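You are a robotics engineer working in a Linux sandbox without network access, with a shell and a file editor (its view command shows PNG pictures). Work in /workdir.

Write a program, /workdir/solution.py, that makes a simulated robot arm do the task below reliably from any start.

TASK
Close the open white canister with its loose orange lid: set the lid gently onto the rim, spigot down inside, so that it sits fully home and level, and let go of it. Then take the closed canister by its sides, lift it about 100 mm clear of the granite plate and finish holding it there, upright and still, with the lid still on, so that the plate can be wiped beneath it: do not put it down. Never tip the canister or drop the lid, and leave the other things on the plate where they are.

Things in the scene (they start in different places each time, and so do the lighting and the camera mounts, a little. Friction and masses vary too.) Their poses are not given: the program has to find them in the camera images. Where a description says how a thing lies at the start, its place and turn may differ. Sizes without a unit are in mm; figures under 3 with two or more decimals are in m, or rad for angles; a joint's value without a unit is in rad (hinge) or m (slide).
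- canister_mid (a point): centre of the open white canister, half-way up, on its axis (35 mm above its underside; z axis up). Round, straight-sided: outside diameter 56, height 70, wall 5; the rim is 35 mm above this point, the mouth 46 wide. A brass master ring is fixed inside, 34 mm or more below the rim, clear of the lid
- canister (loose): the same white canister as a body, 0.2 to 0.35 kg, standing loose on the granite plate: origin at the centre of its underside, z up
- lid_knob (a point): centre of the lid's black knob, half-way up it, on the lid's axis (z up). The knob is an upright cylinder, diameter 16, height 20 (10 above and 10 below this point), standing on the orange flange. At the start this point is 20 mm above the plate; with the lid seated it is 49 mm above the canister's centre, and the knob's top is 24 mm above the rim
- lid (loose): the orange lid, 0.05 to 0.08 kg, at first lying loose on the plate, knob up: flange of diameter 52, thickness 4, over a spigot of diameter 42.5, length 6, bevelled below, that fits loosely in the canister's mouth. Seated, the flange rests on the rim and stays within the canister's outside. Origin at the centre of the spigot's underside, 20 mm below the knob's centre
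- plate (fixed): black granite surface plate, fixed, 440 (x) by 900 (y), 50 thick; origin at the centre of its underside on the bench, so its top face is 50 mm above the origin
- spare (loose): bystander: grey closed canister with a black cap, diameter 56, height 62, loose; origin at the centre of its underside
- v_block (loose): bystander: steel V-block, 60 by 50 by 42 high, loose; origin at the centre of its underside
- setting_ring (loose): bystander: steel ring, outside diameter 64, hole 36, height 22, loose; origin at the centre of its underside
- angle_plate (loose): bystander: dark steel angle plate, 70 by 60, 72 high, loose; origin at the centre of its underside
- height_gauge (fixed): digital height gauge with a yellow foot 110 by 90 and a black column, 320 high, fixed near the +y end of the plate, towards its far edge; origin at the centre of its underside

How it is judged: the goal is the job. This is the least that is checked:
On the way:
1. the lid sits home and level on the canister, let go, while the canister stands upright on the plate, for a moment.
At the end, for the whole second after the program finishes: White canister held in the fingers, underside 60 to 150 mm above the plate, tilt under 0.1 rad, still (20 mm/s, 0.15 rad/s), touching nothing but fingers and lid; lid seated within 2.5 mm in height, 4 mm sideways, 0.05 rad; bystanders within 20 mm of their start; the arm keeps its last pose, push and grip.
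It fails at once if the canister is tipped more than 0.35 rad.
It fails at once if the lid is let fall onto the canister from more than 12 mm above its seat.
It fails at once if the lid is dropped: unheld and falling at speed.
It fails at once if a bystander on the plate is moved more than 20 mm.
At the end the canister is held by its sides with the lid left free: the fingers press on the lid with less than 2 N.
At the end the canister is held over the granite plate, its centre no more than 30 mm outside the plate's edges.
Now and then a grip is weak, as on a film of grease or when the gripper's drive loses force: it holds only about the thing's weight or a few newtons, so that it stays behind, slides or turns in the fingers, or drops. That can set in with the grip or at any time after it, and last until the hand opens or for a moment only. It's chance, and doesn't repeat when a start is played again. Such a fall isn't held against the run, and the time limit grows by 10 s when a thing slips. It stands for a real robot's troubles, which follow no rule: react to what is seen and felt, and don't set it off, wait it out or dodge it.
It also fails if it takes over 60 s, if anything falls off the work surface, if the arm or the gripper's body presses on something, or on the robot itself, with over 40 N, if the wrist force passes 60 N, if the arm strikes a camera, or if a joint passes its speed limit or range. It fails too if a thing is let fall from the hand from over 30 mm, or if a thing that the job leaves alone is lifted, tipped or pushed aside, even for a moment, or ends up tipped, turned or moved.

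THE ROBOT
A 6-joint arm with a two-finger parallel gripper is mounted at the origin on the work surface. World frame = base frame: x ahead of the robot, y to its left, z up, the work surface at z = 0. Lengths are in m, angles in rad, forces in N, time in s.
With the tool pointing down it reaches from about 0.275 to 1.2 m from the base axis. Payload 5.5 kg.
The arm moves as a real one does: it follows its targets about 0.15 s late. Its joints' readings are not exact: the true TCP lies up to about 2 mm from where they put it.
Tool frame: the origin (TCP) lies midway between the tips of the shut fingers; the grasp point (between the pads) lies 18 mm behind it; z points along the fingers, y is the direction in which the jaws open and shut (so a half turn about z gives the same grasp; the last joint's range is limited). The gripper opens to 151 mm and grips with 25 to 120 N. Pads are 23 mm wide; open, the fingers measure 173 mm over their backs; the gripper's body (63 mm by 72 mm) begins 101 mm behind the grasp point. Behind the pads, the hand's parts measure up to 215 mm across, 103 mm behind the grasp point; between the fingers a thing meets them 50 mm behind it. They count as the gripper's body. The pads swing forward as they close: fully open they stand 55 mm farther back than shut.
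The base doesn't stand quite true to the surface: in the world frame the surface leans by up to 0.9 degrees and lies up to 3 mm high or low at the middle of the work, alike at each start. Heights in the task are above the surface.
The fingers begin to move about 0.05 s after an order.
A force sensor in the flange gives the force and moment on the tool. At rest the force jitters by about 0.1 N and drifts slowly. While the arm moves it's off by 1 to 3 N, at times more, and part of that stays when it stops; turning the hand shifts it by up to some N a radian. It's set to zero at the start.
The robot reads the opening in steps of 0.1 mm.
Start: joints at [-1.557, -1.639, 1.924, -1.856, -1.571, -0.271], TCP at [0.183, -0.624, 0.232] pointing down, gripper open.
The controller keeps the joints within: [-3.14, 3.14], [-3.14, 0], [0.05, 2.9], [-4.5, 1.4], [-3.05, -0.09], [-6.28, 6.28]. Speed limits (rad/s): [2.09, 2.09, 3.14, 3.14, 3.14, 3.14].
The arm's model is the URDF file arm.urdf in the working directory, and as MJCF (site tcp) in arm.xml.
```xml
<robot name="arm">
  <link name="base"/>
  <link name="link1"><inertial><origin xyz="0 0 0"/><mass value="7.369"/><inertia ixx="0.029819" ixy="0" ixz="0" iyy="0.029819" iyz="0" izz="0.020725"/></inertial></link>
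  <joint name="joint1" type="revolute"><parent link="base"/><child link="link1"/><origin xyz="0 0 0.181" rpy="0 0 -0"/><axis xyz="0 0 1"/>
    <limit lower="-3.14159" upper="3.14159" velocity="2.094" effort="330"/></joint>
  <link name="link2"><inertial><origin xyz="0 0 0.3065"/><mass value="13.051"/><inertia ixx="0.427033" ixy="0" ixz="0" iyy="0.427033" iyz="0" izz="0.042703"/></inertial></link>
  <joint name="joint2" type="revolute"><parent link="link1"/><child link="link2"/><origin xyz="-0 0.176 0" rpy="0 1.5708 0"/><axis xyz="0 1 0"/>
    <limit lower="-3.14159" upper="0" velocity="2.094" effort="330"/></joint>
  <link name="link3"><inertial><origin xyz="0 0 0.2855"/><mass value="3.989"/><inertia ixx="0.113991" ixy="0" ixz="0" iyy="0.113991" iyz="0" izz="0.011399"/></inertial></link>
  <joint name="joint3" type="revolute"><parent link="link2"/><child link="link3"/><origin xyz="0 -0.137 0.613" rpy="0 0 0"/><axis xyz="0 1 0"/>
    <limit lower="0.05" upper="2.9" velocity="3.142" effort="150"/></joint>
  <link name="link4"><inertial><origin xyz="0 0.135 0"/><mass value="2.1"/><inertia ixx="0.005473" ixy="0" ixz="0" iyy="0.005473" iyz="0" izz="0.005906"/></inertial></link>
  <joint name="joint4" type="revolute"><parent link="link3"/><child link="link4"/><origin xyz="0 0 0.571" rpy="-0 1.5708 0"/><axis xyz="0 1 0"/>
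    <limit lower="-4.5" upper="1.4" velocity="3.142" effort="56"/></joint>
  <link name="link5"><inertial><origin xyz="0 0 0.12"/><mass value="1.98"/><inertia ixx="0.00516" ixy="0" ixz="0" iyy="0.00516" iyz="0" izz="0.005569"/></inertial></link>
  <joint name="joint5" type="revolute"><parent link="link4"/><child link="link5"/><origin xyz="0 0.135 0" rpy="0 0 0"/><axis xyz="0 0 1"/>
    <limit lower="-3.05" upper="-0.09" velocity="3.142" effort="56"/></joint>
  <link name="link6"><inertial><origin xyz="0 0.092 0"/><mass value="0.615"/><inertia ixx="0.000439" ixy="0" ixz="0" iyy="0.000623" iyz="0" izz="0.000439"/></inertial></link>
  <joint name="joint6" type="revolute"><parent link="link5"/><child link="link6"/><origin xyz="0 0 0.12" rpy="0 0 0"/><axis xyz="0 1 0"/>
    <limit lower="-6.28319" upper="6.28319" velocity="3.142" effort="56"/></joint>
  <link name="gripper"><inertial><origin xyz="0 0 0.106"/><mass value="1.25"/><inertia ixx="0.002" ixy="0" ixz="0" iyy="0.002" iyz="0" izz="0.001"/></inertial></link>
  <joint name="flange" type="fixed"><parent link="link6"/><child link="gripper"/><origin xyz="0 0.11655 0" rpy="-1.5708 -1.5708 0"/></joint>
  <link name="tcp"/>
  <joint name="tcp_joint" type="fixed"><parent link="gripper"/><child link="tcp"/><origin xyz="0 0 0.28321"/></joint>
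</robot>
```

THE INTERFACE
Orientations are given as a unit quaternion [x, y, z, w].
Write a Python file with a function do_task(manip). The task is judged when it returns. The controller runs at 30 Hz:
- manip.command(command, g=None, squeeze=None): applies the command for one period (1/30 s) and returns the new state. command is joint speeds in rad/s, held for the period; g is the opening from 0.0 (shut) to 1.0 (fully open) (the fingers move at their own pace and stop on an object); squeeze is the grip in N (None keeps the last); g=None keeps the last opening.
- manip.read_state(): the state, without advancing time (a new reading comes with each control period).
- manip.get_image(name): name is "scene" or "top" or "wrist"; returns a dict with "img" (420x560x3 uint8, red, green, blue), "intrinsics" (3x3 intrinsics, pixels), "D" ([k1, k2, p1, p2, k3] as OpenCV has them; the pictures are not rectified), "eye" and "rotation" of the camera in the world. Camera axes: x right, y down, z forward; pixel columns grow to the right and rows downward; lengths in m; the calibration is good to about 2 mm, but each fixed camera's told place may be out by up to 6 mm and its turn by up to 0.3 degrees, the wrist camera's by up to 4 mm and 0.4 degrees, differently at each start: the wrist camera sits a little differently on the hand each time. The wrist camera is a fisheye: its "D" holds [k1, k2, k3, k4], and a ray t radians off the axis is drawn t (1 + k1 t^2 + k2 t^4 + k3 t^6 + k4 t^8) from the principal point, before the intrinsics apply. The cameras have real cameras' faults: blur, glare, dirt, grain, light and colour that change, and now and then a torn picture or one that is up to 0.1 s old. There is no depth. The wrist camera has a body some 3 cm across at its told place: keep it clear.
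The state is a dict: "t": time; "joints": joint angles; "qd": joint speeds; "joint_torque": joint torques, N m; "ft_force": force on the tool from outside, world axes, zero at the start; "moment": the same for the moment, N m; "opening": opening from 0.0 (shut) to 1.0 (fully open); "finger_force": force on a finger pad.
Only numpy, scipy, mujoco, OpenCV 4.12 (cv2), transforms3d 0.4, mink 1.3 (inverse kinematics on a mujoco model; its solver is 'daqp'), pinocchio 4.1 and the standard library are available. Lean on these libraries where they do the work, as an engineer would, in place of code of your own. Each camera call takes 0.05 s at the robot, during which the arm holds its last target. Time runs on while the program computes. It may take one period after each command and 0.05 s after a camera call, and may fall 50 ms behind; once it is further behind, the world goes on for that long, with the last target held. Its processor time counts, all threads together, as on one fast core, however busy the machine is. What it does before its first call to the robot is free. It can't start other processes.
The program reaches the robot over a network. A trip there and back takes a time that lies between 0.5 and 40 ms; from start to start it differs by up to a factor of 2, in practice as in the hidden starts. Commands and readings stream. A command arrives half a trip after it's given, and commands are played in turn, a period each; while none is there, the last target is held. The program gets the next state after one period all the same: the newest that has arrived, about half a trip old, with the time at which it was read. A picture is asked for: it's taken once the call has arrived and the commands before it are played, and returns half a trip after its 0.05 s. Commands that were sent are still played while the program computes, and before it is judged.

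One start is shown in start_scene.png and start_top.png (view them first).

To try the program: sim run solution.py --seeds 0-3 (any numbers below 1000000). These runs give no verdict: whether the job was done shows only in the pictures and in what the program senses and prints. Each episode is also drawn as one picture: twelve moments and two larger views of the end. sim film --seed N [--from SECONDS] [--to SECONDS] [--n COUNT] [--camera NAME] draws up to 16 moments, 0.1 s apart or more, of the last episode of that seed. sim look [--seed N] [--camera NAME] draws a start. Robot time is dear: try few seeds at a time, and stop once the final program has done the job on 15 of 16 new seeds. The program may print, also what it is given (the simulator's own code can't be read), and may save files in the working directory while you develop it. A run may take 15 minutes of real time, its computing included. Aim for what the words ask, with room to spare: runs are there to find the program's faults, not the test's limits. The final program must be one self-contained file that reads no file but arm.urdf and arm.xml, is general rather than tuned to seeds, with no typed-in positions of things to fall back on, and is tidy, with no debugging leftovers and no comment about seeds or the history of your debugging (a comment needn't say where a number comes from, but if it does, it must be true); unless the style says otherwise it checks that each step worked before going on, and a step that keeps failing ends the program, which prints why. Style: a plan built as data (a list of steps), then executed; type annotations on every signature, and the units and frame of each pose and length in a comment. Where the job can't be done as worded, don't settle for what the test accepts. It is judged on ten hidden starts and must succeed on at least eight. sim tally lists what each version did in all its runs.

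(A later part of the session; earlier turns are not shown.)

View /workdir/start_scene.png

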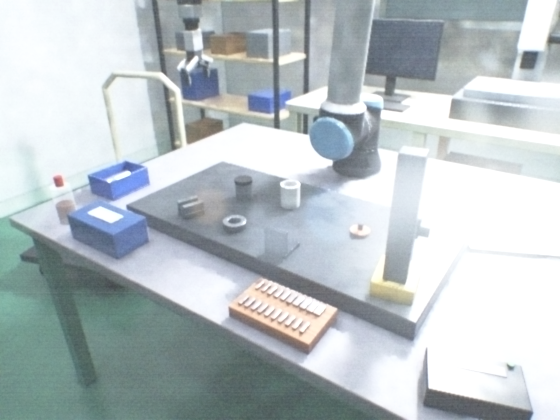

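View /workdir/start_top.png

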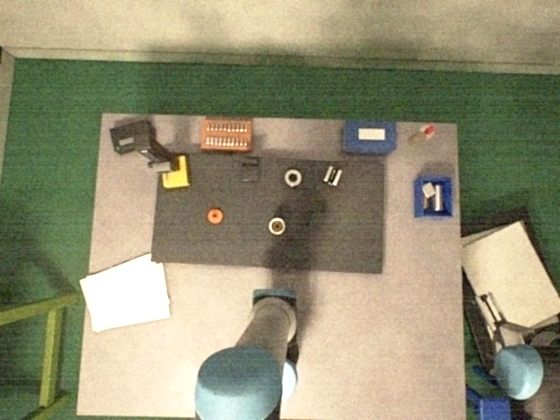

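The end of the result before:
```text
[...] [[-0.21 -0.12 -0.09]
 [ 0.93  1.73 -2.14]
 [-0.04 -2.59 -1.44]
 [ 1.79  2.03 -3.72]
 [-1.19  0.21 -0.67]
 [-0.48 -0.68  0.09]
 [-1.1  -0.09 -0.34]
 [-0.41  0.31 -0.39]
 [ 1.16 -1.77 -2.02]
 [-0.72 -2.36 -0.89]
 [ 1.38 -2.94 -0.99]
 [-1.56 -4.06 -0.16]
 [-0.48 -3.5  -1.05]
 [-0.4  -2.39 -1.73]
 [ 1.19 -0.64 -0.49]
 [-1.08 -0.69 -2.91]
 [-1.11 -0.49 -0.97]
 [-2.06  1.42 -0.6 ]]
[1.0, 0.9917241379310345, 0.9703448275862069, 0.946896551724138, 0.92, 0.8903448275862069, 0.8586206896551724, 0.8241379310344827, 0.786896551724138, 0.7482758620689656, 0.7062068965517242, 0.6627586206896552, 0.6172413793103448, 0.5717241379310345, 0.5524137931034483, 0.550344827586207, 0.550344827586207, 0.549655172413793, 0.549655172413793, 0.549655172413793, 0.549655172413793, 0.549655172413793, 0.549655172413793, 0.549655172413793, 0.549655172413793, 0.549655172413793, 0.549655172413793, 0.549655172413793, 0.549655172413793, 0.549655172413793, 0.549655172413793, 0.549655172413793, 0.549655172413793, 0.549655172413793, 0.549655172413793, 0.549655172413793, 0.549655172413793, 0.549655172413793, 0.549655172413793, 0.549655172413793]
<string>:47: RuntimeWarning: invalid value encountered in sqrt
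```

```bash
cd /workdir; cat > solution.py <<'E'
"""Close the white canister with its orange lid, then lift it and hold it.

The top camera finds the things roughly. The wrist camera then measures the
canister's rim and the lid's flange from several sides, which also calibrates
its own mount. The lid is seated by feel, and every grip is watched for slip.

Units are m, rad, N and s. Poses are in the world (base) frame unless a comment
says otherwise. The tool always points down, so a hand pose is a TCP position
and a yaw: the heading of the tool's x axis, on which side the wrist camera sits.
"""
from __future__ import annotations

from dataclasses import dataclass, field
from typing import Any, Callable

import cv2
import mujoco
import numpy as np
from scipy.optimize import least_squares
from scipy.spatial.transform import Rotation

Array = np.ndarray
UP = np.array([0.0, 0.0, 1.0])
PERIOD = 1 / 30  # s, one command

# Sizes of the things, m.
PLATE_TOP = 0.050  # nominal world z of the plate's face
CANISTER_HEIGHT = 0.070
CANISTER_WIDTH = 0.056
FLANGE_WIDTH = 0.052
FLANGE_THICKNESS = 0.004
SPIGOT_LENGTH = 0.006
KNOB_WIDTH = 0.016
KNOB_HEIGHT = 0.020

# The hand: gaps between the pads in m, grips in N.
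FULL_GAP = 0.151
LOOK_GAP = 0.083  # the camera sees between the fingers
KNOB_GAP = 0.034
CANISTER_GAP = 0.070
KNOB_GRIP = 30.0
CANISTER_GRIP = 50.0

# Heights of the TCP, m.
TRAVEL_Z = 0.155  # world z at which the empty fingers clear all but the gauge
CARRY_Z = 0.165  # world z at which the held lid clears all but the gauge
KNOB_GRASP = 0.006  # above the flange's top
CANISTER_GRASP = -0.034  # above the rim; the knob stays clear of the palm
LIFT = 0.100  # above the grasp

MIN_REACH = 0.32  # m, least distance of the TCP from the base axis when looking
TOUCH_SPEED = 0.008  # m/s
TOUCH_FORCE = 2.5  # N, rise in upward force that counts as a touch
BUMP_FORCE = 15.0  # N, change of force that stops a move
MAX_TRIES = 4  # failures of one step that end the program


class Fault(Exception):
    """A step did not do what it should."""


# ---------------------------------------------------------------- pictures

@dataclass
class View:
    """A picture with its camera's calibration."""
    img: Array  # rows x columns x RGB, float32
    intrinsics: Array  # 3x3, pixels
    distortion: Array  # 4 numbers for the fisheye, else OpenCV's 5
    eye: Array  # m, world frame
    rot: Array  # 3x3, camera axes in the world frame

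    def sample(self, image: Array, points: Array) -> Array:
        """Values of `image` at a 2-D grid of points (m, world frame)."""
        x, y, z = np.moveaxis((points - self.eye) @ self.rot, -1, 0)
        off_axis = np.hypot(x, y) + 1e-12
        if len(self.distortion) == 4:
            angle = np.arctan2(off_axis, z)
            scale = angle * np.polyval([*self.distortion[::-1], 1.0], angle ** 2) / off_axis
        else:
            scale = (1 + self.distortion[0] * (off_axis / z) ** 2) / z
        k = self.intrinsics
        u, v = k[0, 0] * x * scale + k[0, 2], k[1, 1] * y * scale + k[1, 2]
        return cv2.remap(image, u.astype(np.float32), v.astype(np.float32),
                         cv2.INTER_LINEAR, borderMode=cv2.BORDER_REPLICATE)


def take_view(manip: Any, camera: str, frames: int = 3) -> View:
    """Median of a few frames, against grain and torn pictures. The arm must be at rest."""
    shots = [manip.get_image(camera) for _ in range(frames)]
    img = np.sort(np.stack([shot["img"] for shot in shots]), axis=0)[frames // 2]
    last = shots[-1]
    return View(img.astype(np.float32), np.asarray(last["intrinsics"]), np.asarray(last["D"]),
                np.asarray(last["eye"]), Rotation.from_quat(last["rotation"]).as_matrix())


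def heading(angle: float | Array) -> Array:
    """Level unit vector(s) at `angle` (rad) from the world's x axis."""
    return np.stack([np.cos(angle), np.sin(angle), np.zeros_like(angle)], axis=-1)


def level_grid(xs: Array, ys: Array, z: float) -> Array:
    """Points (m) of a level plane, indexed [x, y]."""
    x, y = np.meshgrid(xs, ys, indexing="ij")
    return np.stack([x, y, np.full_like(x, z)], axis=-1)


def redness(img: Array) -> Array:
    """Red less blue: high on the lid, near zero on anything grey."""
    return img[..., 0] - img[..., 2]


def whiteness(img: Array) -> Array:
    """The green channel: high on the white canister."""
    return np.ascontiguousarray(img[..., 1])


# ---------------------------------------------------------------- rough search, top camera

CELL = 0.002  # m, step of the search grid


def search_grid(height: float) -> Array:
    """The reachable area ahead of the robot, `height` (m) above the plate."""
    return level_grid(np.arange(0.24, 0.86, CELL), np.arange(-0.56, 0.56, CELL), PLATE_TOP + height)


def around(image: Array, radius: float) -> Array:
    """For each grid cell, the values at 16 places `radius` (m) away; indexed [place, x, y]."""
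    shifts = np.round(heading(np.arange(16) * np.pi / 8)[:, :2] * radius / CELL).astype(int)
    return np.stack([np.roll(image, tuple(shift), axis=(0, 1)) for shift in shifts])


def peak(score: Array) -> tuple[int, int]:
    """Index of the largest value."""
    i, j = np.unravel_index(score.argmax(), score.shape)
    return int(i), int(j)


def spot_gauge(view: View) -> Array:
    """Centre (m, world frame) of the height gauge's yellow foot."""
    grid = search_grid(0.03)
    img = view.sample(view.img, grid)
    yellow = cv2.GaussianBlur(img[..., :2].min(axis=-1) - img[..., 2], (0, 0), 0.02 / CELL)
    return grid[peak(yellow)]


def spot_lid(view: View) -> Array:
    """Centre (m, world frame) of the flange: an orange disc with grey all round."""
    grid = search_grid(SPIGOT_LENGTH + FLANGE_THICKNESS)
    img = view.sample(view.img, grid)
    orange = cv2.GaussianBlur(img[..., 0] - img[..., 1:].max(axis=-1), (0, 0), 1.2)
    surround = np.sort(around(np.abs(orange), 0.036), axis=0)[-3]
    score = cv2.GaussianBlur(around(orange, 0.018).mean(axis=0) - surround, (0, 0), 1.5)
    if score.max() < 10:
        raise Fault("the top camera shows no orange lid")
    return grid[peak(score)]


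def spot_canister(view: View) -> Array:
    """Centre (m, world frame) of the rim: a bright ring which, unlike the steel one, has brass in it."""
    grid = search_grid(CANISTER_HEIGHT)
    img = view.sample(view.img, grid)
    grey = img.mean(axis=-1)
    contrast = np.sort(around(grey, 0.0255) - around(grey, 0.040), axis=0)[:8].mean(axis=0)
    contrast = cv2.GaussianBlur(contrast, (0, 0), 1.0)
    is_peak = contrast == cv2.dilate(contrast, np.ones((21, 21), np.uint8))
    rings = is_peak & (contrast > 0.5 * contrast.max())
    core = cv2.GaussianBlur(img, (0, 0), 0.008 / CELL)
    return grid[peak(np.where(rings, core[..., 0] + 2 * redness(core), -np.inf))]


# ---------------------------------------------------------------- fine measurement, wrist camera

@dataclass(frozen=True)
class Disc:
    """The round top face of a thing."""
    name: str
    radius: float  # m
    wall: float  # m, height of the side below the edge
    feature: Callable[[Array], Array]  # picture -> image that is higher inside the edge than outside


RIM = Disc("canister", CANISTER_WIDTH / 2, CANISTER_HEIGHT, whiteness)
FLANGE = Disc("lid", FLANGE_WIDTH / 2, FLANGE_THICKNESS, redness)


@dataclass
class Sighting:
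    """A disc's edge in one picture."""
    view: View
    rays: Array  # n x 3, towards the edge points, camera frame
    centre: Array  # m, world frame, at the height that was assumed


@dataclass
class Circle:
    """A disc in one place, and the sightings that put it there."""
    disc: Disc
    centre: Array  # m, world frame
    sightings: list[Sighting] = field(default_factory=list)


def outline_normals(disc: Disc, centre: Array, eye: Array) -> Array:
    """Outward normals of the edge points that are seen against the background, not the disc's own wall."""
    normals = heading(np.arange(90) * 2 * np.pi / 90)
    to_eye = eye - (centre + disc.radius * normals)
    wall_seen = (to_eye * normals).sum(axis=-1) / to_eye[:, 2] * disc.wall  # m
    return normals[wall_seen < 0.0003]


def vote_centre(view: View, image: Array, disc: Disc, guess: Array, reach: float) -> Array:
    """The centre, to 1 mm and within `reach` (m) of `guess`, about which the image falls off outwards."""
    step = 0.001  # m
    k = round(reach / step)
    n = k + round(disc.radius / step) + 2
    span = np.arange(-n, n + 1) * step
    patch = cv2.GaussianBlur(view.sample(image, guess + level_grid(span, span, 0.0)), (0, 0), 1.0)
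    slope = np.stack(np.gradient(patch), axis=-1)
    size = np.linalg.norm(slope, axis=-1, keepdims=True)
    slope /= size + 0.15 * np.percentile(size, 98) + 0.3
    votes = np.zeros((2 * k + 1, 2 * k + 1))
    for normal in outline_normals(disc, guess, view.eye)[:, :2]:
        i, j = n + np.round(normal * disc.radius / step).astype(int)
        votes -= slope[i - k:i + k + 1, j - k:j + k + 1] @ normal
    return guess + np.append(np.array(peak(votes)) - k, 0) * step


def find_edge(view: View, disc: Disc, guess: Array, reach: float, share: float = 0.55) -> Sighting | None:
    """The disc's edge near `guess` (m, world frame), or None if less than `share` of it shows."""
    image = disc.feature(view.img)
    centre = vote_centre(view, image, disc, guess, reach)
    normals = outline_normals(disc, centre, view.eye)
    step = 0.00025  # m
    radii = disc.radius + np.arange(-16, 17) * step
    profiles = view.sample(image, centre + normals[:, None] * radii[None, :, None])
    fall = -np.gradient(cv2.GaussianBlur(profiles, (0, 0), 2.0, sigmaY=0.6), axis=1)
    best = fall[:, 4:-4].argmax(axis=1) + 4
    before, at, after = (fall[np.arange(len(best)), best + shift] for shift in (-1, 0, 1))
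    bend = np.minimum(before - 2 * at + after, -1e-6)
    radius = radii[best] + step * np.clip(0.5 * (before - after) / bend, -1, 1)

    strong = at > max(0.2 * np.percentile(at, 75), 0.6)
    design = np.column_stack([normals[:, :2], np.ones(len(normals))])
    weight = strong.astype(float)
    for _ in range(8):
        fit = np.linalg.lstsq(design * weight[:, None], radius * weight, rcond=None)[0]
        error = radius - design @ fit
        weight = strong / np.hypot(1, error / 0.0003)
    good = strong & (np.abs(error) < 0.0006)
    if good.mean() < share or abs(fit[2] - disc.radius) > 0.0025:
        return None
    points = (centre + normals * radius[:, None])[good]
    return Sighting(view, (points - view.eye) @ view.rot, centre + np.append(fit[:2], 0))


def adjust(circles: list[Circle]) -> float:
    """Fit all centres and the wrist camera's mount error to all sightings.

    Updates the centres and returns the last circle's rms edge error (m).
    """
    count = sum(len(circle.sightings) for circle in circles)

    def edge_errors(x: Array) -> list[Array]:
        # x: mount shift (m) and turn (rad) in the camera frame; per circle its centre and
        # the apparent growth of its radius (m); per sighting a further growth (m).
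        turn = Rotation.from_rotvec(x[3:6]).as_matrix()
        growths = iter(x[-count:])
        errors = []
        for circle, unknown in zip(circles, x[6:-count].reshape(-1, 4)):
            for sighting in circle.sightings:
                eye = sighting.view.eye + sighting.view.rot @ x[:3]
                rays = sighting.rays @ (sighting.view.rot @ turn).T
                points = eye + rays * ((unknown[2] - eye[2]) / rays[:, 2:])
                errors.append(np.linalg.norm(points - unknown[:3], axis=1)
                              - circle.disc.radius - unknown[3] - next(growths))
        return errors

    def residuals(x: Array) -> Array:
        priors = [x[:3] / 0.0025, x[3:6] / 0.005, x[9:-count:4] / 0.0005, x[-count:] / 0.00015]
        return np.concatenate(priors + [error / 0.0008 for error in edge_errors(x)])

    start = np.concatenate([np.zeros(6), *(np.append(c.centre, 0) for c in circles), np.zeros(count)])
    x = least_squares(residuals, start, method="lm", x_scale=1e-3, max_nfev=30 * len(start)).x
    for circle, unknown in zip(circles, x[6:-count].reshape(-1, 4)):
        circle.centre = unknown[:3]
    return float(np.concatenate(edge_errors(x)[-len(circles[-1].sightings):]).std())


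def clutter(circle: Circle, yaw: float) -> float:
    """How much edge the picture from above shows where the fingers would go down at this yaw."""
    view = min((s.view for s in circle.sightings), key=lambda v: np.linalg.norm((v.eye - circle.centre)[:2]))
    base = np.append(circle.centre[:2], PLATE_TOP + 0.04)
    lanes = level_grid(np.arange(-0.024, 0.025, 0.001), np.arange(0.036, 0.076, 0.001), 0.0)  # m, tool frame
    green = whiteness(view.img)
    total = 0.0
    for side in (yaw, yaw + np.pi):
        patch = view.sample(green, base + lanes @ tool_rotation(side).T)
        patch = cv2.GaussianBlur(np.log(patch + 10), (0, 0), 1.0)
        total += float((np.hypot(*np.gradient(patch)) ** 2).mean())
    return total


# ---------------------------------------------------------------- motion

def tool_rotation(yaw: float) -> Array:
    """Tool axes in the world frame, pointing down with x at `yaw` (rad)."""
    return np.column_stack([heading(yaw), heading(yaw - np.pi / 2), -UP])


class Arm:
    """Moves the downward-pointing hand and works its fingers."""

    def __init__(self, manip: Any, model: mujoco.MjModel) -> None:
        self.manip = manip
        self.model = model
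        self.data = mujoco.MjData(model)
        self.site = model.site("tcp").id
        self.state = manip.read_state()
        self.joints = np.array(self.state["joints"])  # rad, the target
        self.pos, rot = self.forward(self.joints)  # m, the TCP's target
        self.yaw = float(np.arctan2(rot[1, 0], rot[0, 0]))  # rad, the target
        self.gap_order = FULL_GAP  # m
        self.grip_order = KNOB_GRIP  # N
        self.watch: Callable[[], None] | None = None  # called each period of a move; may raise Fault

    def forward(self, joints: Array) -> tuple[Array, Array]:
        """TCP position (m) and rotation in the world frame."""
        self.data.qpos[:] = joints
        mujoco.mj_kinematics(self.model, self.data)
        return self.data.site_xpos[self.site].copy(), self.data.site_xmat[self.site].reshape(3, 3).copy()

    @property
    def tcp(self) -> Array:
        """Where the joints' readings put the TCP (m)."""
        return self.forward(self.state["joints"])[0]

    @property
    def gap(self) -> float:
        """Distance between the pads (m)."""
        return self.state["opening"] * FULL_GAP

    @property
    def force(self) -> Array:
        """Force on the tool (N, world frame)."""
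        return np.asarray(self.state["ft_force"])

    def step(self, pos: Array, yaw: float) -> None:
        """Send the target to this nearby pose within one period."""
        joints = self.joints.copy()
        jacobian = np.zeros((6, 6))
        for _ in range(2):
            at, rot = self.forward(joints)
            mujoco.mj_comPos(self.model, self.data)
            mujoco.mj_jacSite(self.model, self.data, jacobian[:3], jacobian[3:], self.site)
            turn = Rotation.from_matrix(tool_rotation(yaw) @ rot.T).as_rotvec()
            joints += np.linalg.solve(jacobian, np.concatenate([pos - at, turn]))
        self.state = self.manip.command((joints - self.joints) / PERIOD,
                                        g=self.gap_order / FULL_GAP, squeeze=self.grip_order)
        self.joints, self.pos, self.yaw = joints, pos, yaw

    def rest(self, seconds: float) -> Array:
        """Keep the pose; returns the mean force (N) of the last few periods."""
        forces = []
        for _ in range(round(seconds / PERIOD)):
            self.step(self.pos, self.yaw)
            forces.append(self.force)
            if self.watch:
                self.watch()
        return np.mean(forces[-4:], axis=0)

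    def move(self, pos: Array, yaw: float | None = None, speed: float = 0.6) -> None:
        """Go smoothly to a pose, round the base axis, at a peak `speed` (m/s). Stops at a bump."""
        def polar(p: Array, turn: float) -> Array:
            return np.array([np.hypot(p[0], p[1]), np.arctan2(p[1], p[0]), p[2], turn])

        start = polar(self.pos, self.yaw)
        change = polar(pos, self.yaw if yaw is None else yaw) - start
        length = float(np.linalg.norm(pos - self.pos))
        at_peak_speed = max(length / speed, abs(change[1]) / 1.3, abs(change[3] - change[1]) / 2.4)  # s
        at_peak_acceleration = np.sqrt(5.8 * length / 2.0)  # s, for 2 m/s^2
        ticks = int(np.ceil(max(1.875 * at_peak_speed, at_peak_acceleration, 0.3) / PERIOD))
        force = self.force
        for u in np.arange(1, ticks + 1) / ticks:
            radius, bearing, z, turn = start + change * u ** 3 * (10 - 15 * u + 6 * u * u)
            self.step(radius * heading(bearing) + z * UP, turn)
            if np.linalg.norm(self.force - force) > BUMP_FORCE and self.force[2] > force[2] - BUMP_FORCE:
                self.step(self.tcp, self.yaw)
                raise Fault("the hand bumped into something")
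            if self.watch:
                self.watch()

    def move_z(self, z: float, speed: float = 0.3) -> None:
        """Go straight up or down to world height `z` (m)."""
        self.move(np.append(self.pos[:2], z), speed=speed)

    def touch_down(self, lowest: float, speed: float = TOUCH_SPEED) -> bool:
        """Creep down until something bears on the hand (True) or the TCP is at world z `lowest` (m)."""
        free = self.rest(0.3)[2]
        while self.tcp[2] > lowest + 0.0003:
            self.step(np.append(self.pos[:2], max(self.pos[2] - speed * PERIOD, lowest)), self.yaw)
            if self.force[2] - free > TOUCH_FORCE:
                self.step(np.append(self.pos[:2], self.tcp[2]), self.yaw)
                return True
            if self.watch:
                self.watch()
        return False

    def set_fingers(self, gap: float, grip: float | None = None) -> None:
        """Order a gap (m) and a grip (N), and wait until the fingers stop."""
        self.gap_order = gap
        self.grip_order = grip or self.grip_order
        self.rest(0.2)
        for _ in range(15):
            before = self.gap
            self.rest(0.1)
            if abs(self.gap - before) < 0.00025:
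                break


# ---------------------------------------------------------------- the job

class Job:
    """What is known of the scene, and the steps of the task."""

    def __init__(self, manip: Any, model: mujoco.MjModel) -> None:
        self.manip = manip
        self.arm = Arm(manip, model)
        self.park = (self.arm.pos, self.arm.yaw)  # a pose that leaves the top camera's view free
        eye = manip.get_image("wrist")["eye"]
        self.camera = (eye - self.arm.pos) @ tool_rotation(self.arm.yaw)  # m, tool frame
        self.gauge = np.zeros(3)  # m
        self.rim = Circle(RIM, np.zeros(3))
        self.flange = Circle(FLANGE, np.zeros(3))
        self.measured: list[Circle] = []  # all measurements; each refines the camera's mount

    def away_yaw(self, centre: Array) -> float:
        """Yaw (rad) that turns the wrist camera away from the gauge. A quarter turn either way is safe."""
        dx, dy = (centre - self.gauge)[:2]
        return float(np.arctan2(dx, -dy) - np.pi / 2)

    def grasp_yaw(self, circle: Circle) -> float:
        """Yaw (rad) at which the fingers have the most room beside the thing."""
        yaws = self.away_yaw(circle.centre) + np.linspace(-np.pi / 2, np.pi / 2, 13)
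        return float(min(yaws, key=lambda yaw: (clutter(circle, yaw) + 1e-4) * (3 + abs(yaw - self.arm.yaw))))

    def measure(self, disc: Disc, guess: Array, needed: int) -> Circle:
        """Look at a disc from above and aslant until `needed` pictures show its edge."""
        arm = self.arm
        arm.gap_order = LOOK_GAP
        away = self.away_yaw(guess)
        side = np.copysign(np.pi / 2, arm.yaw - away)
        first = away + side if needed > 2 else float(np.clip(arm.yaw, away - np.pi / 2, away + np.pi / 2))
        above, aslant = self.camera * [1, 1, 0], np.array([0.015, 0.0, 0.0])  # m, the disc in the tool frame
        poses = [(first, above), (first, aslant), (away - side, aslant), (away - side, above),
                 (away, above), (away, aslant)]
        circle = Circle(disc, guess)
        for tried, (yaw, offset) in enumerate(poses):
            if tried == 3 and not circle.sightings:
                break
            pos = circle.centre - tool_rotation(yaw) @ offset
            pos[:2] *= max(1.0, MIN_REACH / np.linalg.norm(pos[:2]))
            pos[2] = max(TRAVEL_Z, circle.centre[2] + KNOB_HEIGHT + 0.025)
            arm.move(pos, yaw)
            arm.rest(0.3)
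            sighting = find_edge(take_view(self.manip, "wrist"), disc, circle.centre, reach=0.04)
            if sighting:
                circle.sightings.append(sighting)
                circle.centre = sighting.centre
            if len(circle.sightings) == needed:
                if adjust(self.measured + [circle]) < 0.0006:
                    self.measured.append(circle)
                    return circle
                break
        raise Fault(f"the wrist camera does not show the {disc.name} where it should be")

    def holds(self, width: float, name: str) -> None:
        """Raise a Fault unless the fingers are on something `width` (m) wide."""
        if abs(self.arm.gap - width) > 0.003:
            raise Fault(f"the {name} is not in the fingers (gap {self.arm.gap * 1000:.1f} mm)")

    def spot_things(self) -> None:
        """Find the gauge, the lid and the canister roughly."""
        view = take_view(self.manip, "top")
        self.gauge = spot_gauge(view)
        self.flange = Circle(FLANGE, spot_lid(view))
        self.rim = Circle(RIM, spot_canister(view))

    def measure_things(self) -> None:
        self.rim = self.measure(RIM, self.rim.centre, 3)
        self.flange = self.measure(FLANGE, self.flange.centre, 3)
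        print(self.gauge, self.rim.centre, self.flange.centre)

    def pick_lid(self) -> None:
        arm = self.arm
        grasp = self.flange.centre + KNOB_GRASP * UP
        arm.gap_order = KNOB_GAP
        arm.move(np.append(grasp[:2], arm.pos[2]), self.grasp_yaw(self.flange))
        arm.move(grasp + 0.025 * UP, speed=0.3)
        arm.move(grasp, speed=0.06)
        arm.set_fingers(0.0, KNOB_GRIP)
        take_view(self.manip, "wrist", 1)
        arm.watch = lambda: self.holds(KNOB_WIDTH, "lid")
        arm.move_z(CARRY_Z, speed=0.2)

    def seat_lid(self) -> None:
        arm = self.arm
        seat = self.rim.centre + (FLANGE_THICKNESS + KNOB_GRASP) * UP
        arm.move(np.append(seat[:2], arm.pos[2]), self.grasp_yaw(self.rim), speed=0.35)
        arm.move(seat + 0.02 * UP)
        arm.rest(0.2)
        take_view(self.manip, "wrist", 1)
        touched = arm.touch_down(seat[2] - 0.004)
        arm.rest(0.3)
        print(arm.state["t"], touched, arm.tcp - seat)
        arm.watch = None
        arm.set_fingers(KNOB_GAP)
        arm.move_z(seat[2] + 0.04)

    def check_lid(self) -> None:
        self.flange = self.measure(FLANGE, self.rim.centre + FLANGE_THICKNESS * UP, 2)
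        print("lid-rim", self.flange.centre - self.rim.centre)

    def lift(self) -> None:
        arm = self.arm
        grasp = self.rim.centre + CANISTER_GRASP * UP
        arm.gap_order = CANISTER_GAP
        arm.move(np.append(grasp[:2], arm.pos[2]), self.grasp_yaw(self.rim))
        arm.move(grasp, speed=0.15)
        arm.rest(0.15)
        arm.set_fingers(0.0, CANISTER_GRIP)
        take_view(self.manip, "wrist", 1)
        arm.move(grasp + 0.015 * UP, speed=0.1)
        arm.rest(0.3)
        take_view(self.manip, "wrist", 1)
        arm.move(grasp + LIFT * UP, speed=0.15)
        arm.rest(0.3)
        take_view(self.manip, "wrist", 1)
        arm.rest(0.3)


def do_task(manip: Any) -> None:
    cv2.setNumThreads(1)
    job = Job(manip, mujoco.MjModel.from_xml_path("arm.xml"))
    for f in (job.spot_things, job.measure_things, job.pick_lid, job.seat_lid, job.check_lid, job.lift):
        f()
        print(f.__name__, job.arm.state["t"])
E
cat > dev/wrap.py <<'E'

import pickle as _pk, traceback as _tb
_do=do_task
class _M:
    def __init__(s,m): s.m=m;s.log=[];s.ims=[];s.t=0
    def command(s,c,g=None,squeeze=None):
        st=s.m.command(c,g=g,squeeze=squeeze);s.log.append((st,g));s.t=st['t'];return st
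    def read_state(s): return s.m.read_state()
    def get_image(s,n):
        d=s.m.get_image(n);s.ims.append((s.t,n,d));return d
def do_task(manip):
    np.set_printoptions(precision=4,suppress=True)
    m=_M(manip)
    try:_do(m)
    except Exception: print(_tb.format_exc())
    finally:
        e=[d for t,n,d in m.ims if n=='top'][0]['eye'];k='%d_%d'%(e[0]*1e4,e[2]*1e4);print('log',k)
        _pk.dump((m.log,m.ims),open('/workdir/dev/r_%s.pkl'%k,'wb'))
E
cat solution.py dev/wrap.py > dev/run.py; sim run dev/run.py --seeds 0-2
```

```text
seed 0: ran (15.25 s, 0.08 s of it while the program computed)
  peaks (forces smoothed over 0.04 s; joint_speed as a share of its limit): {'wrist_N': 8.1, 'joint_speed': 0.75}
  printed:
    spot_things 0.0
    [0.704 0.348 0.08 ] [ 0.5789 -0.0162  0.1219] [ 0.5596 -0.2566  0.0661]
    measure_things 11.8833
    Traceback (most recent call last):
      File "/workdir/dev/run.py", line 561, in do_task
        try:_do(m)
            ~~~^^^
      File "/workdir/dev/run.py", line 546, in do_task
        f()
        ~^^
      File "/workdir/dev/run.py", line 504, in pick_lid
        arm.move_z(CARRY_Z, speed=0.2)
        ~~~~~~~~~~^^^^^^^^^^^^^^^^^^^^
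      File "/workdir/dev/run.py", line 395, in move_z
        self.move(np.append(self.pos[:2], z), speed=speed)
        ~~~~~~~~~^^^^^^^^^^^^^^^^^^^^^^^^^^^^^^^^^^^^^^^^^
      File "/workdir/dev/run.py", line 391, in move
        self.watch()
        ~~~~~~~~~~^^
      File "/workdir/dev/run.py", line 503, in <lambda>
        arm.watch = lambda: self.holds(KNOB_WIDTH, "lid")
                            ~~~~~~~~~~^^^^^^^^^^^^^^^^^^^
      File "/workdir/dev/run.py", line 480, in holds
        raise Fault(f"the {name} is not in the fingers (gap {self.arm.gap * 1000:.1f} mm)")
    program.Fault: the lid is not in the fingers (gap 12.8 mm)
    
    log 4185_12116
seed 1: ran (16.11 s, 0.08 s of it while the program computed)
  peaks (forces smoothed over 0.04 s; joint_speed as a share of its limit): {'wrist_N': 9.01, 'joint_speed': 0.75}
  printed:
    spot_things 0.0
    [0.602 0.416 0.08 ] [0.5282 0.1963 0.1172] [0.4949 0.0229 0.0588]
    measure_things 12.3083
    Traceback (most recent call last):
      File "/workdir/dev/run.py", line 561, in do_task
        try:_do(m)
            ~~~^^^
      File "/workdir/dev/run.py", line 546, in do_task
        f()
        ~^^
      File "/workdir/dev/run.py", line 504, in pick_lid
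        arm.move_z(CARRY_Z, speed=0.2)
        ~~~~~~~~~~^^^^^^^^^^^^^^^^^^^^
      File "/workdir/dev/run.py", line 395, in move_z
        self.move(np.append(self.pos[:2], z), speed=speed)
        ~~~~~~~~~^^^^^^^^^^^^^^^^^^^^^^^^^^^^^^^^^^^^^^^^^
      File "/workdir/dev/run.py", line 391, in move
        self.watch()
        ~~~~~~~~~~^^
      File "/workdir/dev/run.py", line 503, in <lambda>
        arm.watch = lambda: self.holds(KNOB_WIDTH, "lid")
                            ~~~~~~~~~~^^^^^^^^^^^^^^^^^^^
      File "/workdir/dev/run.py", line 480, in holds
        raise Fault(f"the {name} is not in the fingers (gap {self.arm.gap * 1000:.1f} mm)")
    program.Fault: the lid is not in the fingers (gap 9.3 mm)
    
    log 4008_12323
seed 2: ran (24.65 s, 0.08 s of it while the program computed)
  peaks (forces smoothed over 0.04 s; joint_speed as a share of its limit): {'wrist_N': 12.84, 'joint_speed': 0.76}
  printed:
    spot_things 0.0
    [0.546 0.306 0.08 ] [ 0.4838 -0.1602  0.1206] [ 0.4322 -0.0652  0.059 ]
    measure_things 11.0083
    pick_lid 14.05
    18.5333 True [ 0.0001 -0.0001  0.001 ]
    seat_lid 19.3
    lid-rim [-0.0003 -0.0003  0.0047]
    check_lid 21.1167
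    Traceback (most recent call last):
      File "/workdir/dev/run.py", line 561, in do_task
        try:_do(m)
            ~~~^^^
      File "/workdir/dev/run.py", line 546, in do_task
        f()
        ~^^
      File "/workdir/dev/run.py", line 533, in lift
        arm.move(grasp + 0.015 * UP, speed=0.1)
        ~~~~~~~~^^^^^^^^^^^^^^^^^^^^^^^^^^^^^^^
      File "/workdir/dev/run.py", line 389, in move
        raise Fault("the hand bumped into something")
    program.Fault: the hand bumped into something
    
    log 4122_12376
seed 0 drawn, picture: /workdir/pics/film_17_0.png
seed 1 drawn, picture: /workdir/pics/film_17_1.png
seed 2 drawn, picture: /workdir/pics/film_17_2.png
3 run
```

```bash
cd /workdir; cat > dev/pl.py <<'E'
import sys,pickle,numpy as np,mujoco,cv2
np.set_printoptions(precision=2,suppress=True,linewidth=200)
m=mujoco.MjModel.from_xml_path('arm.xml');d=mujoco.MjData(m)
L,I=pickle.load(open('dev/r_%s.pkl'%sys.argv[1],'rb'));a,b=map(float,sys.argv[2:4]);k=int(sys.argv[4]) if len(sys.argv)>4 else 1
for s,g in [l for l in L if a<=l[0]['t']<=b][::k]:
    d.qpos[:]=s['joints'];mujoco.mj_kinematics(m,d)
    print('%.2f'%s['t'],d.site_xpos[0]*1e3,s['ft_force'],'gap %.1f/%.0f ff %.1f'%(s['opening']*151,g*151,s['finger_force']))
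E
cat > dev/im.py <<'E'
import sys,pickle,numpy as np,cv2
out=[]
for k in sys.argv[2:]:
    L,I=pickle.load(open('dev/r_%s.pkl'%k,'rb'));seen={}
    for t,n,d in I:
        if n=='wrist' and t>float(sys.argv[1]): seen[t]=d
    for t,d in seen.items():
        im=cv2.resize(d['img'][60:320,160:420,::-1],(390,390));cv2.putText(im,'%.1f'%t,(5,20),0,0.7,(0,255,0),2);out.append(im)
while len(out)%5: out.append(out[0]*0)
cv2.imwrite('dev/a.png',np.vstack([np.hstack(out[i:i+5]) for i in range(0,len(out),5)]))
E
python3 dev/pl.py 4185_12116 13.0 15 ; echo; python3 dev/pl.py 4008_12323 13.9 16 2; echo; python3 dev/pl.py 4122_12376 12.4 13.6 2;python3 dev/pl.py 4122_12376 17.6 19 ; python3 dev/pl.py 4122_12376 22.6 24;  python3 dev/im.py 12.5 4185_12116 4008_12323 4122_12376
```

View /workdir/dev/a.png

View /workdir/pics/film_17_2.png

```text
13.00 [ 559.51 -256.55   97.09] [-6.12 -2.67  0.22] gap 33.9/34 ff 0.0
13.03 [ 559.56 -256.59   96.33] [-6.19 -2.51  0.42] gap 33.9/34 ff 0.0
13.07 [ 559.6  -256.63   95.46] [-5.63 -1.79  0.58] gap 33.9/34 ff 0.0
13.10 [ 559.65 -256.66   94.44] [-6.06 -1.4  -0.04] gap 33.9/34 ff 0.0
13.13 [ 559.66 -256.68   93.24] [-6.64 -2.17  0.8 ] gap 33.9/34 ff 0.0
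13.17 [ 559.67 -256.69   91.86] [-7.03 -1.87  0.73] gap 33.9/34 ff 0.0
13.20 [ 559.69 -256.69   90.34] [-6.66 -2.08  0.8 ] gap 33.9/34 ff 0.0
13.23 [ 559.68 -256.69   88.67] [-6.46 -2.12 -0.27] gap 33.9/34 ff 0.0
13.27 [ 559.67 -256.68   86.92] [-7.41 -2.07 -0.55] gap 33.9/34 ff 0.0
13.30 [ 559.66 -256.68   85.12] [-6.25 -2.84 -0.81] gap 33.9/34 ff 0.0
13.33 [ 559.64 -256.66   83.3 ] [-7.49 -2.13 -0.  ] gap 33.9/34 ff 0.0
13.37 [ 559.63 -256.64   81.52] [-6.89 -1.83 -0.23] gap 33.9/34 ff 0.0
13.40 [ 559.6  -256.62   79.83] [-7.21 -1.76 -0.3 ] gap 33.9/34 ff 0.0
13.43 [ 559.58 -256.61   78.27] [-7.69 -1.21  0.19] gap 33.9/34 ff 0.0
13.47 [ 559.56 -256.59   76.87] [-7.75 -1.41 -0.16] gap 33.9/34 ff 0.0
13.50 [ 559.54 -256.58   75.67] [-7.26 -1.36 -0.41] gap 33.9/34 ff 0.0
13.53 [ 559.53 -256.57   74.67] [-7.06 -0.75 -0.76] gap 33.9/34 ff 0.0
13.57 [ 559.52 -256.57   73.89] [-7.21 -1.64 -0.56] gap 33.9/34 ff 0.0
13.60 [ 559.52 -256.56   73.31] [-6.65 -2.07 -0.47] gap 33.9/0 ff 0.0
13.63 [ 559.53 -256.56   72.9 ] [-6.59 -2.48 -0.61] gap 32.5/0 ff 0.0
13.67 [ 559.54 -256.58   72.62] [-6.33 -2.34 -0.56] gap 27.6/0 ff 0.0
13.70 [ 559.55 -256.59   72.45] [-6.37 -2.46 -0.49] gap 22.4/0 ff 0.0
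13.73 [ 559.56 -256.6    72.34] [-6.18 -2.28 -0.27] gap 17.0/0 ff 0.0
13.77 [ 559.67 -256.72   72.44] [-9.37 -0.33 11.83] gap 12.8/0 ff 30.5
13.80 [ 559.86 -256.86   72.62] [-7.98 -1.26  6.08] gap 12.8/0 ff 30.0
13.83 [ 559.85 -256.86   72.61] [-8.43 -0.94  7.02] gap 12.8/0 ff 30.2
13.87 [ 559.86 -256.86   72.61] [-8.4  -0.8   7.48] gap 12.8/0 ff 30.2
13.95 [ 559.87 -256.87   72.61] [-8.66 -0.53  7.58] gap 12.8/0 ff 30.2

13.93 [494.84  22.9   69.58] [ 1.69  4.8  -0.92] gap 33.9/34 ff 0.0
13.99 [494.79  22.92  67.34] [ 2.57  4.33 -0.14] gap 33.9/34 ff 0.0
14.06 [494.77  22.92  65.97] [ 2.17  4.53 -0.07] gap 33.9/0 ff 0.0
14.12 [494.8   22.92  65.29] [2.16 4.73 0.17] gap 27.6/0 ff 0.0
14.19 [494.82  22.91  64.99] [2.29 4.52 0.67] gap 17.0/0 ff 0.0
14.26 [495.24  22.78  65.27] [0.4  4.84 7.31] gap 13.1/0 ff 29.8
14.32 [495.25  22.78  65.24] [-0.45  5.41  9.06] gap 13.1/0 ff 30.0
14.44 [495.23  22.8   65.13] [2.01 4.88 3.63] gap 13.0/0 ff 30.8
14.51 [494.95  22.88  65.02] [ 2.01  5.09 -0.48] gap 15.7/0 ff 2.2
14.57 [494.76  22.94  65.64] [ 1.97  5.24 -0.63] gap 15.7/0 ff 2.1
14.64 [494.67  22.96  67.77] [ 2.01  5.25 -0.3 ] gap 15.7/0 ff 1.9
14.71 [494.62  22.98  71.97] [ 2.41  4.99 -0.99] gap 15.7/0 ff 1.5
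14.78 [494.62  22.98  78.55] [ 2.77  4.54 -1.96] gap 15.5/0 ff 0.7

12.43 [432.33 -65.2   79.8 ] [-0.02  1.5   0.17] gap 33.9/34 ff 0.0
12.49 [432.3  -65.19  76.19] [ 0.32  0.03 -0.51] gap 33.9/34 ff 0.0
12.56 [432.25 -65.16  72.73] [ 0.08  0.98 -0.07] gap 33.9/34 ff 0.0
12.62 [432.21 -65.14  69.78] [-0.64  0.37  0.21] gap 33.9/34 ff 0.0
12.69 [432.17 -65.12  67.59] [-0.15  0.31  0.6 ] gap 33.9/34 ff 0.0
12.76 [432.17 -65.11  66.26] [-0.06  0.78  0.41] gap 33.9/0 ff 0.0
12.82 [432.18 -65.11  65.56] [-0.36  1.16  0.4 ] gap 27.6/0 ff 0.0
12.89 [432.21 -65.14  65.26] [-0.54  1.4   0.38] gap 17.0/0 ff 0.0
12.96 [432.57 -65.35  65.52] [-1.65  1.95  7.95] gap 13.1/0 ff 29.6
13.03 [432.58 -65.35  65.51] [-2.98  2.48 10.08] gap 13.1/0 ff 29.8
13.15 [432.59 -65.36  65.51] [-3.08  2.66 10.02] gap 13.1/0 ff 29.9
13.22 [432.56 -65.34  65.58] [-0.45  1.06  3.67] gap 13.1/0 ff 29.7
13.28 [432.25 -65.16  66.01] [ 0.03  1.46 -1.15] gap 13.0/0 ff 29.9
13.35 [432.04 -65.03  68.  ] [ 0.15  0.87 -2.61] gap 13.0/0 ff 29.9
13.42 [431.97 -65.    72.17] [-0.47  0.37 -2.02] gap 13.0/0 ff 29.9
13.48 [431.98 -65.01  78.73] [-0.13  1.35 -1.83] gap 13.0/0 ff 29.9
13.55 [432.06 -65.05  87.59] [-0.44  1.64 -2.19] gap 13.0/0 ff 29.9
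17.60 [ 483.81 -160.18  136.2 ] [ 0.35 -0.87 -0.72] gap 13.0/0 ff 29.9
17.63 [ 483.8  -160.18  135.93] [ 0.03 -1.03 -0.91] gap 13.0/0 ff 29.9
17.67 [ 483.81 -160.18  135.67] [-0.16 -0.78 -1.17] gap 13.0/0 ff 29.9
17.70 [ 483.8  -160.18  135.39] [ 0.19 -0.9  -1.29] gap 13.0/0 ff 29.9
17.73 [ 483.8  -160.18  135.13] [-0.11 -0.82 -1.04] gap 13.0/0 ff 29.9
17.77 [ 483.8  -160.18  134.85] [-0.08 -0.62 -1.28] gap 13.0/0 ff 29.9
17.80 [ 483.8  -160.18  134.59] [-0.29 -0.85 -0.57] gap 13.0/0 ff 29.9
17.83 [ 483.81 -160.18  134.33] [-0.07 -0.37 -0.67] gap 13.0/0 ff 29.9
17.87 [ 483.81 -160.18  134.06] [-0.07 -0.45 -0.61] gap 13.0/0 ff 29.9
17.90 [ 483.8  -160.18  133.79] [-0.54 -0.61 -0.69] gap 13.0/0 ff 29.9
17.93 [ 483.81 -160.18  133.52] [-0.46 -0.78 -0.78] gap 13.0/0 ff 29.9
17.97 [ 483.81 -160.18  133.26] [ 0.01 -0.72 -0.78] gap 13.0/0 ff 29.9
18.00 [ 483.81 -160.18  132.99] [-0.01 -0.66 -0.63] gap 13.0/0 ff 29.9
18.03 [ 483.81 -160.18  132.73] [-0.05 -1.14 -0.27] gap 13.0/0 ff 29.9
18.07 [ 483.81 -160.17  132.46] [ 0.12 -0.75 -0.1 ] gap 13.0/0 ff 29.9
18.10 [ 483.81 -160.18  132.2 ] [-0.03 -0.32 -0.48] gap 13.0/0 ff 29.9
18.13 [ 483.8  -160.17  131.92] [ 0.07 -0.25 -0.37] gap 13.0/0 ff 29.9
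18.17 [ 483.8  -160.18  131.66] [ 0.34 -0.53  0.34] gap 13.0/0 ff 30.0
18.20 [ 483.83 -160.22  131.44] [-0.95 -0.14  3.97] gap 13.0/0 ff 30.4
18.23 [ 483.93 -160.28  131.31] [-0.84  0.46  6.46] gap 13.0/0 ff 30.7
18.27 [ 484.02 -160.35  131.28] [-1.88  1.07  8.02] gap 13.0/0 ff 30.8
18.30 [ 484.04 -160.36  131.34] [-0.9   0.55  4.69] gap 13.0/0 ff 30.4
18.33 [ 484.01 -160.35  131.39] [-0.64  0.14  3.55] gap 13.0/0 ff 30.3
18.37 [ 483.99 -160.35  131.45] [-0.24 -0.08  3.08] gap 13.0/0 ff 30.2
18.40 [ 483.97 -160.33  131.48] [ 0.19 -0.02  2.03] gap 13.0/0 ff 30.1
18.43 [ 483.98 -160.31  131.5 ] [ 0.31 -0.16  1.92] gap 13.0/0 ff 30.1
18.47 [ 483.97 -160.3   131.52] [ 0.25 -0.06  2.03] gap 13.0/0 ff 30.1
18.50 [ 483.96 -160.3   131.53] [0.19 0.21 1.29] gap 13.0/0 ff 30.0
18.53 [ 483.95 -160.28  131.52] [ 0.31 -0.19  1.22] gap 13.0/0 ff 30.0
18.57 [ 483.95 -160.28  131.53] [0.39 0.   1.29] gap 13.0/34 ff 30.0
18.60 [ 483.94 -160.27  131.53] [ 0.16  0.03 -0.04] gap 14.6/34 ff 13.4
18.63 [ 483.87 -160.23  131.46] [0.1  0.12 0.58] gap 19.4/34 ff 0.0
18.67 [ 483.86 -160.22  131.46] [0.17 0.15 0.78] gap 24.7/34 ff 0.0
18.70 [ 483.86 -160.21  131.44] [ 0.04 -0.33  0.82] gap 30.0/34 ff 0.0
18.73 [ 483.85 -160.21  131.45] [ 0.21 -0.01  0.69] gap 33.5/34 ff 0.0
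18.77 [ 483.85 -160.21  131.45] [ 0.35 -0.21  0.81] gap 33.9/34 ff 0.0
18.80 [ 483.85 -160.22  131.45] [ 0.18 -0.13  0.75] gap 33.9/34 ff 0.0
18.83 [ 483.86 -160.22  131.46] [ 0.19 -0.2   0.94] gap 33.9/34 ff 0.0
18.87 [ 483.85 -160.22  131.45] [0.16 0.06 0.88] gap 33.9/34 ff 0.0
18.90 [ 483.85 -160.21  131.45] [0.04 0.   0.68] gap 33.9/34 ff 0.0
18.93 [ 483.85 -160.21  131.45] [ 0.11 -0.24  0.93] gap 33.9/34 ff 0.0
18.97 [ 483.85 -160.22  131.46] [0.2  0.16 0.71] gap 33.9/34 ff 0.0
19.00 [ 483.85 -160.2   131.46] [ 0.02 -0.14  0.45] gap 33.9/34 ff 0.0
22.60 [ 483.7  -160.14   90.84] [-0.32 -2.2  -1.18] gap 70.0/70 ff 0.0
22.63 [ 483.69 -160.13   89.48] [-0.22 -0.84 -0.29] gap 70.0/70 ff 0.0
22.67 [ 483.68 -160.13   88.49] [-0.36 -0.68 -0.64] gap 70.0/70 ff 0.0
22.70 [ 483.7  -160.15   87.82] [-0.05 -0.51  0.45] gap 70.0/70 ff 0.0
22.73 [ 483.72 -160.15   87.36] [-0.32 -0.57  0.45] gap 70.0/70 ff 0.0
22.77 [ 483.74 -160.17   87.07] [-0.49 -1.1   0.47] gap 70.0/70 ff 0.0
22.80 [ 483.76 -160.19   86.88] [-0.33 -0.94  0.49] gap 70.0/0 ff 0.0
22.83 [ 483.78 -160.2    86.76] [-0.55 -0.48  0.15] gap 68.5/0 ff 0.0
22.87 [ 483.81 -160.22   86.69] [ 0.06 -0.6   0.33] gap 63.6/0 ff 0.0
22.90 [ 483.81 -160.22   86.65] [-0.21 -0.59  0.4 ] gap 58.3/0 ff 0.0
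22.93 [ 484.1  -160.43   87.01] [ 4.43 -3.34  8.07] gap 55.2/0 ff 52.2
22.97 [ 484.28 -160.55   87.15] [-1.87  0.57  8.69] gap 55.2/0 ff 52.4
23.00 [ 484.28 -160.55   87.15] [-2.07  0.63  9.83] gap 55.2/0 ff 52.6
23.03 [ 484.28 -160.55   87.15] [-1.84  0.69  9.72] gap 55.2/0 ff 52.6
23.07 [ 484.28 -160.56   87.15] [-2.03  0.9   9.8 ] gap 55.2/0 ff 52.6
23.15 [ 484.28 -160.56   87.15] [-2.1   0.69 10.01] gap 55.2/0 ff 52.6
23.18 [ 484.28 -160.56   87.15] [-1.52  0.67  9.1 ] gap 55.2/0 ff 52.6
23.22 [ 484.26 -160.54   87.21] [ 1.05 -0.9   3.11] gap 55.2/0 ff 52.0
23.25 [ 484.08 -160.4    87.35] [ 0.6  -0.86 -3.45] gap 55.1/0 ff 53.1
23.28 [ 483.72 -160.15   87.76] [-0.79 -0.27 -4.46] gap 55.1/0 ff 53.2
23.32 [ 483.46 -159.95   88.8 ] [-0.59 -0.57 -5.06] gap 55.1/0 ff 53.2
23.35 [ 483.37 -159.88   90.46] [-0.4   0.09 -4.21] gap 55.1/0 ff 53.2
```

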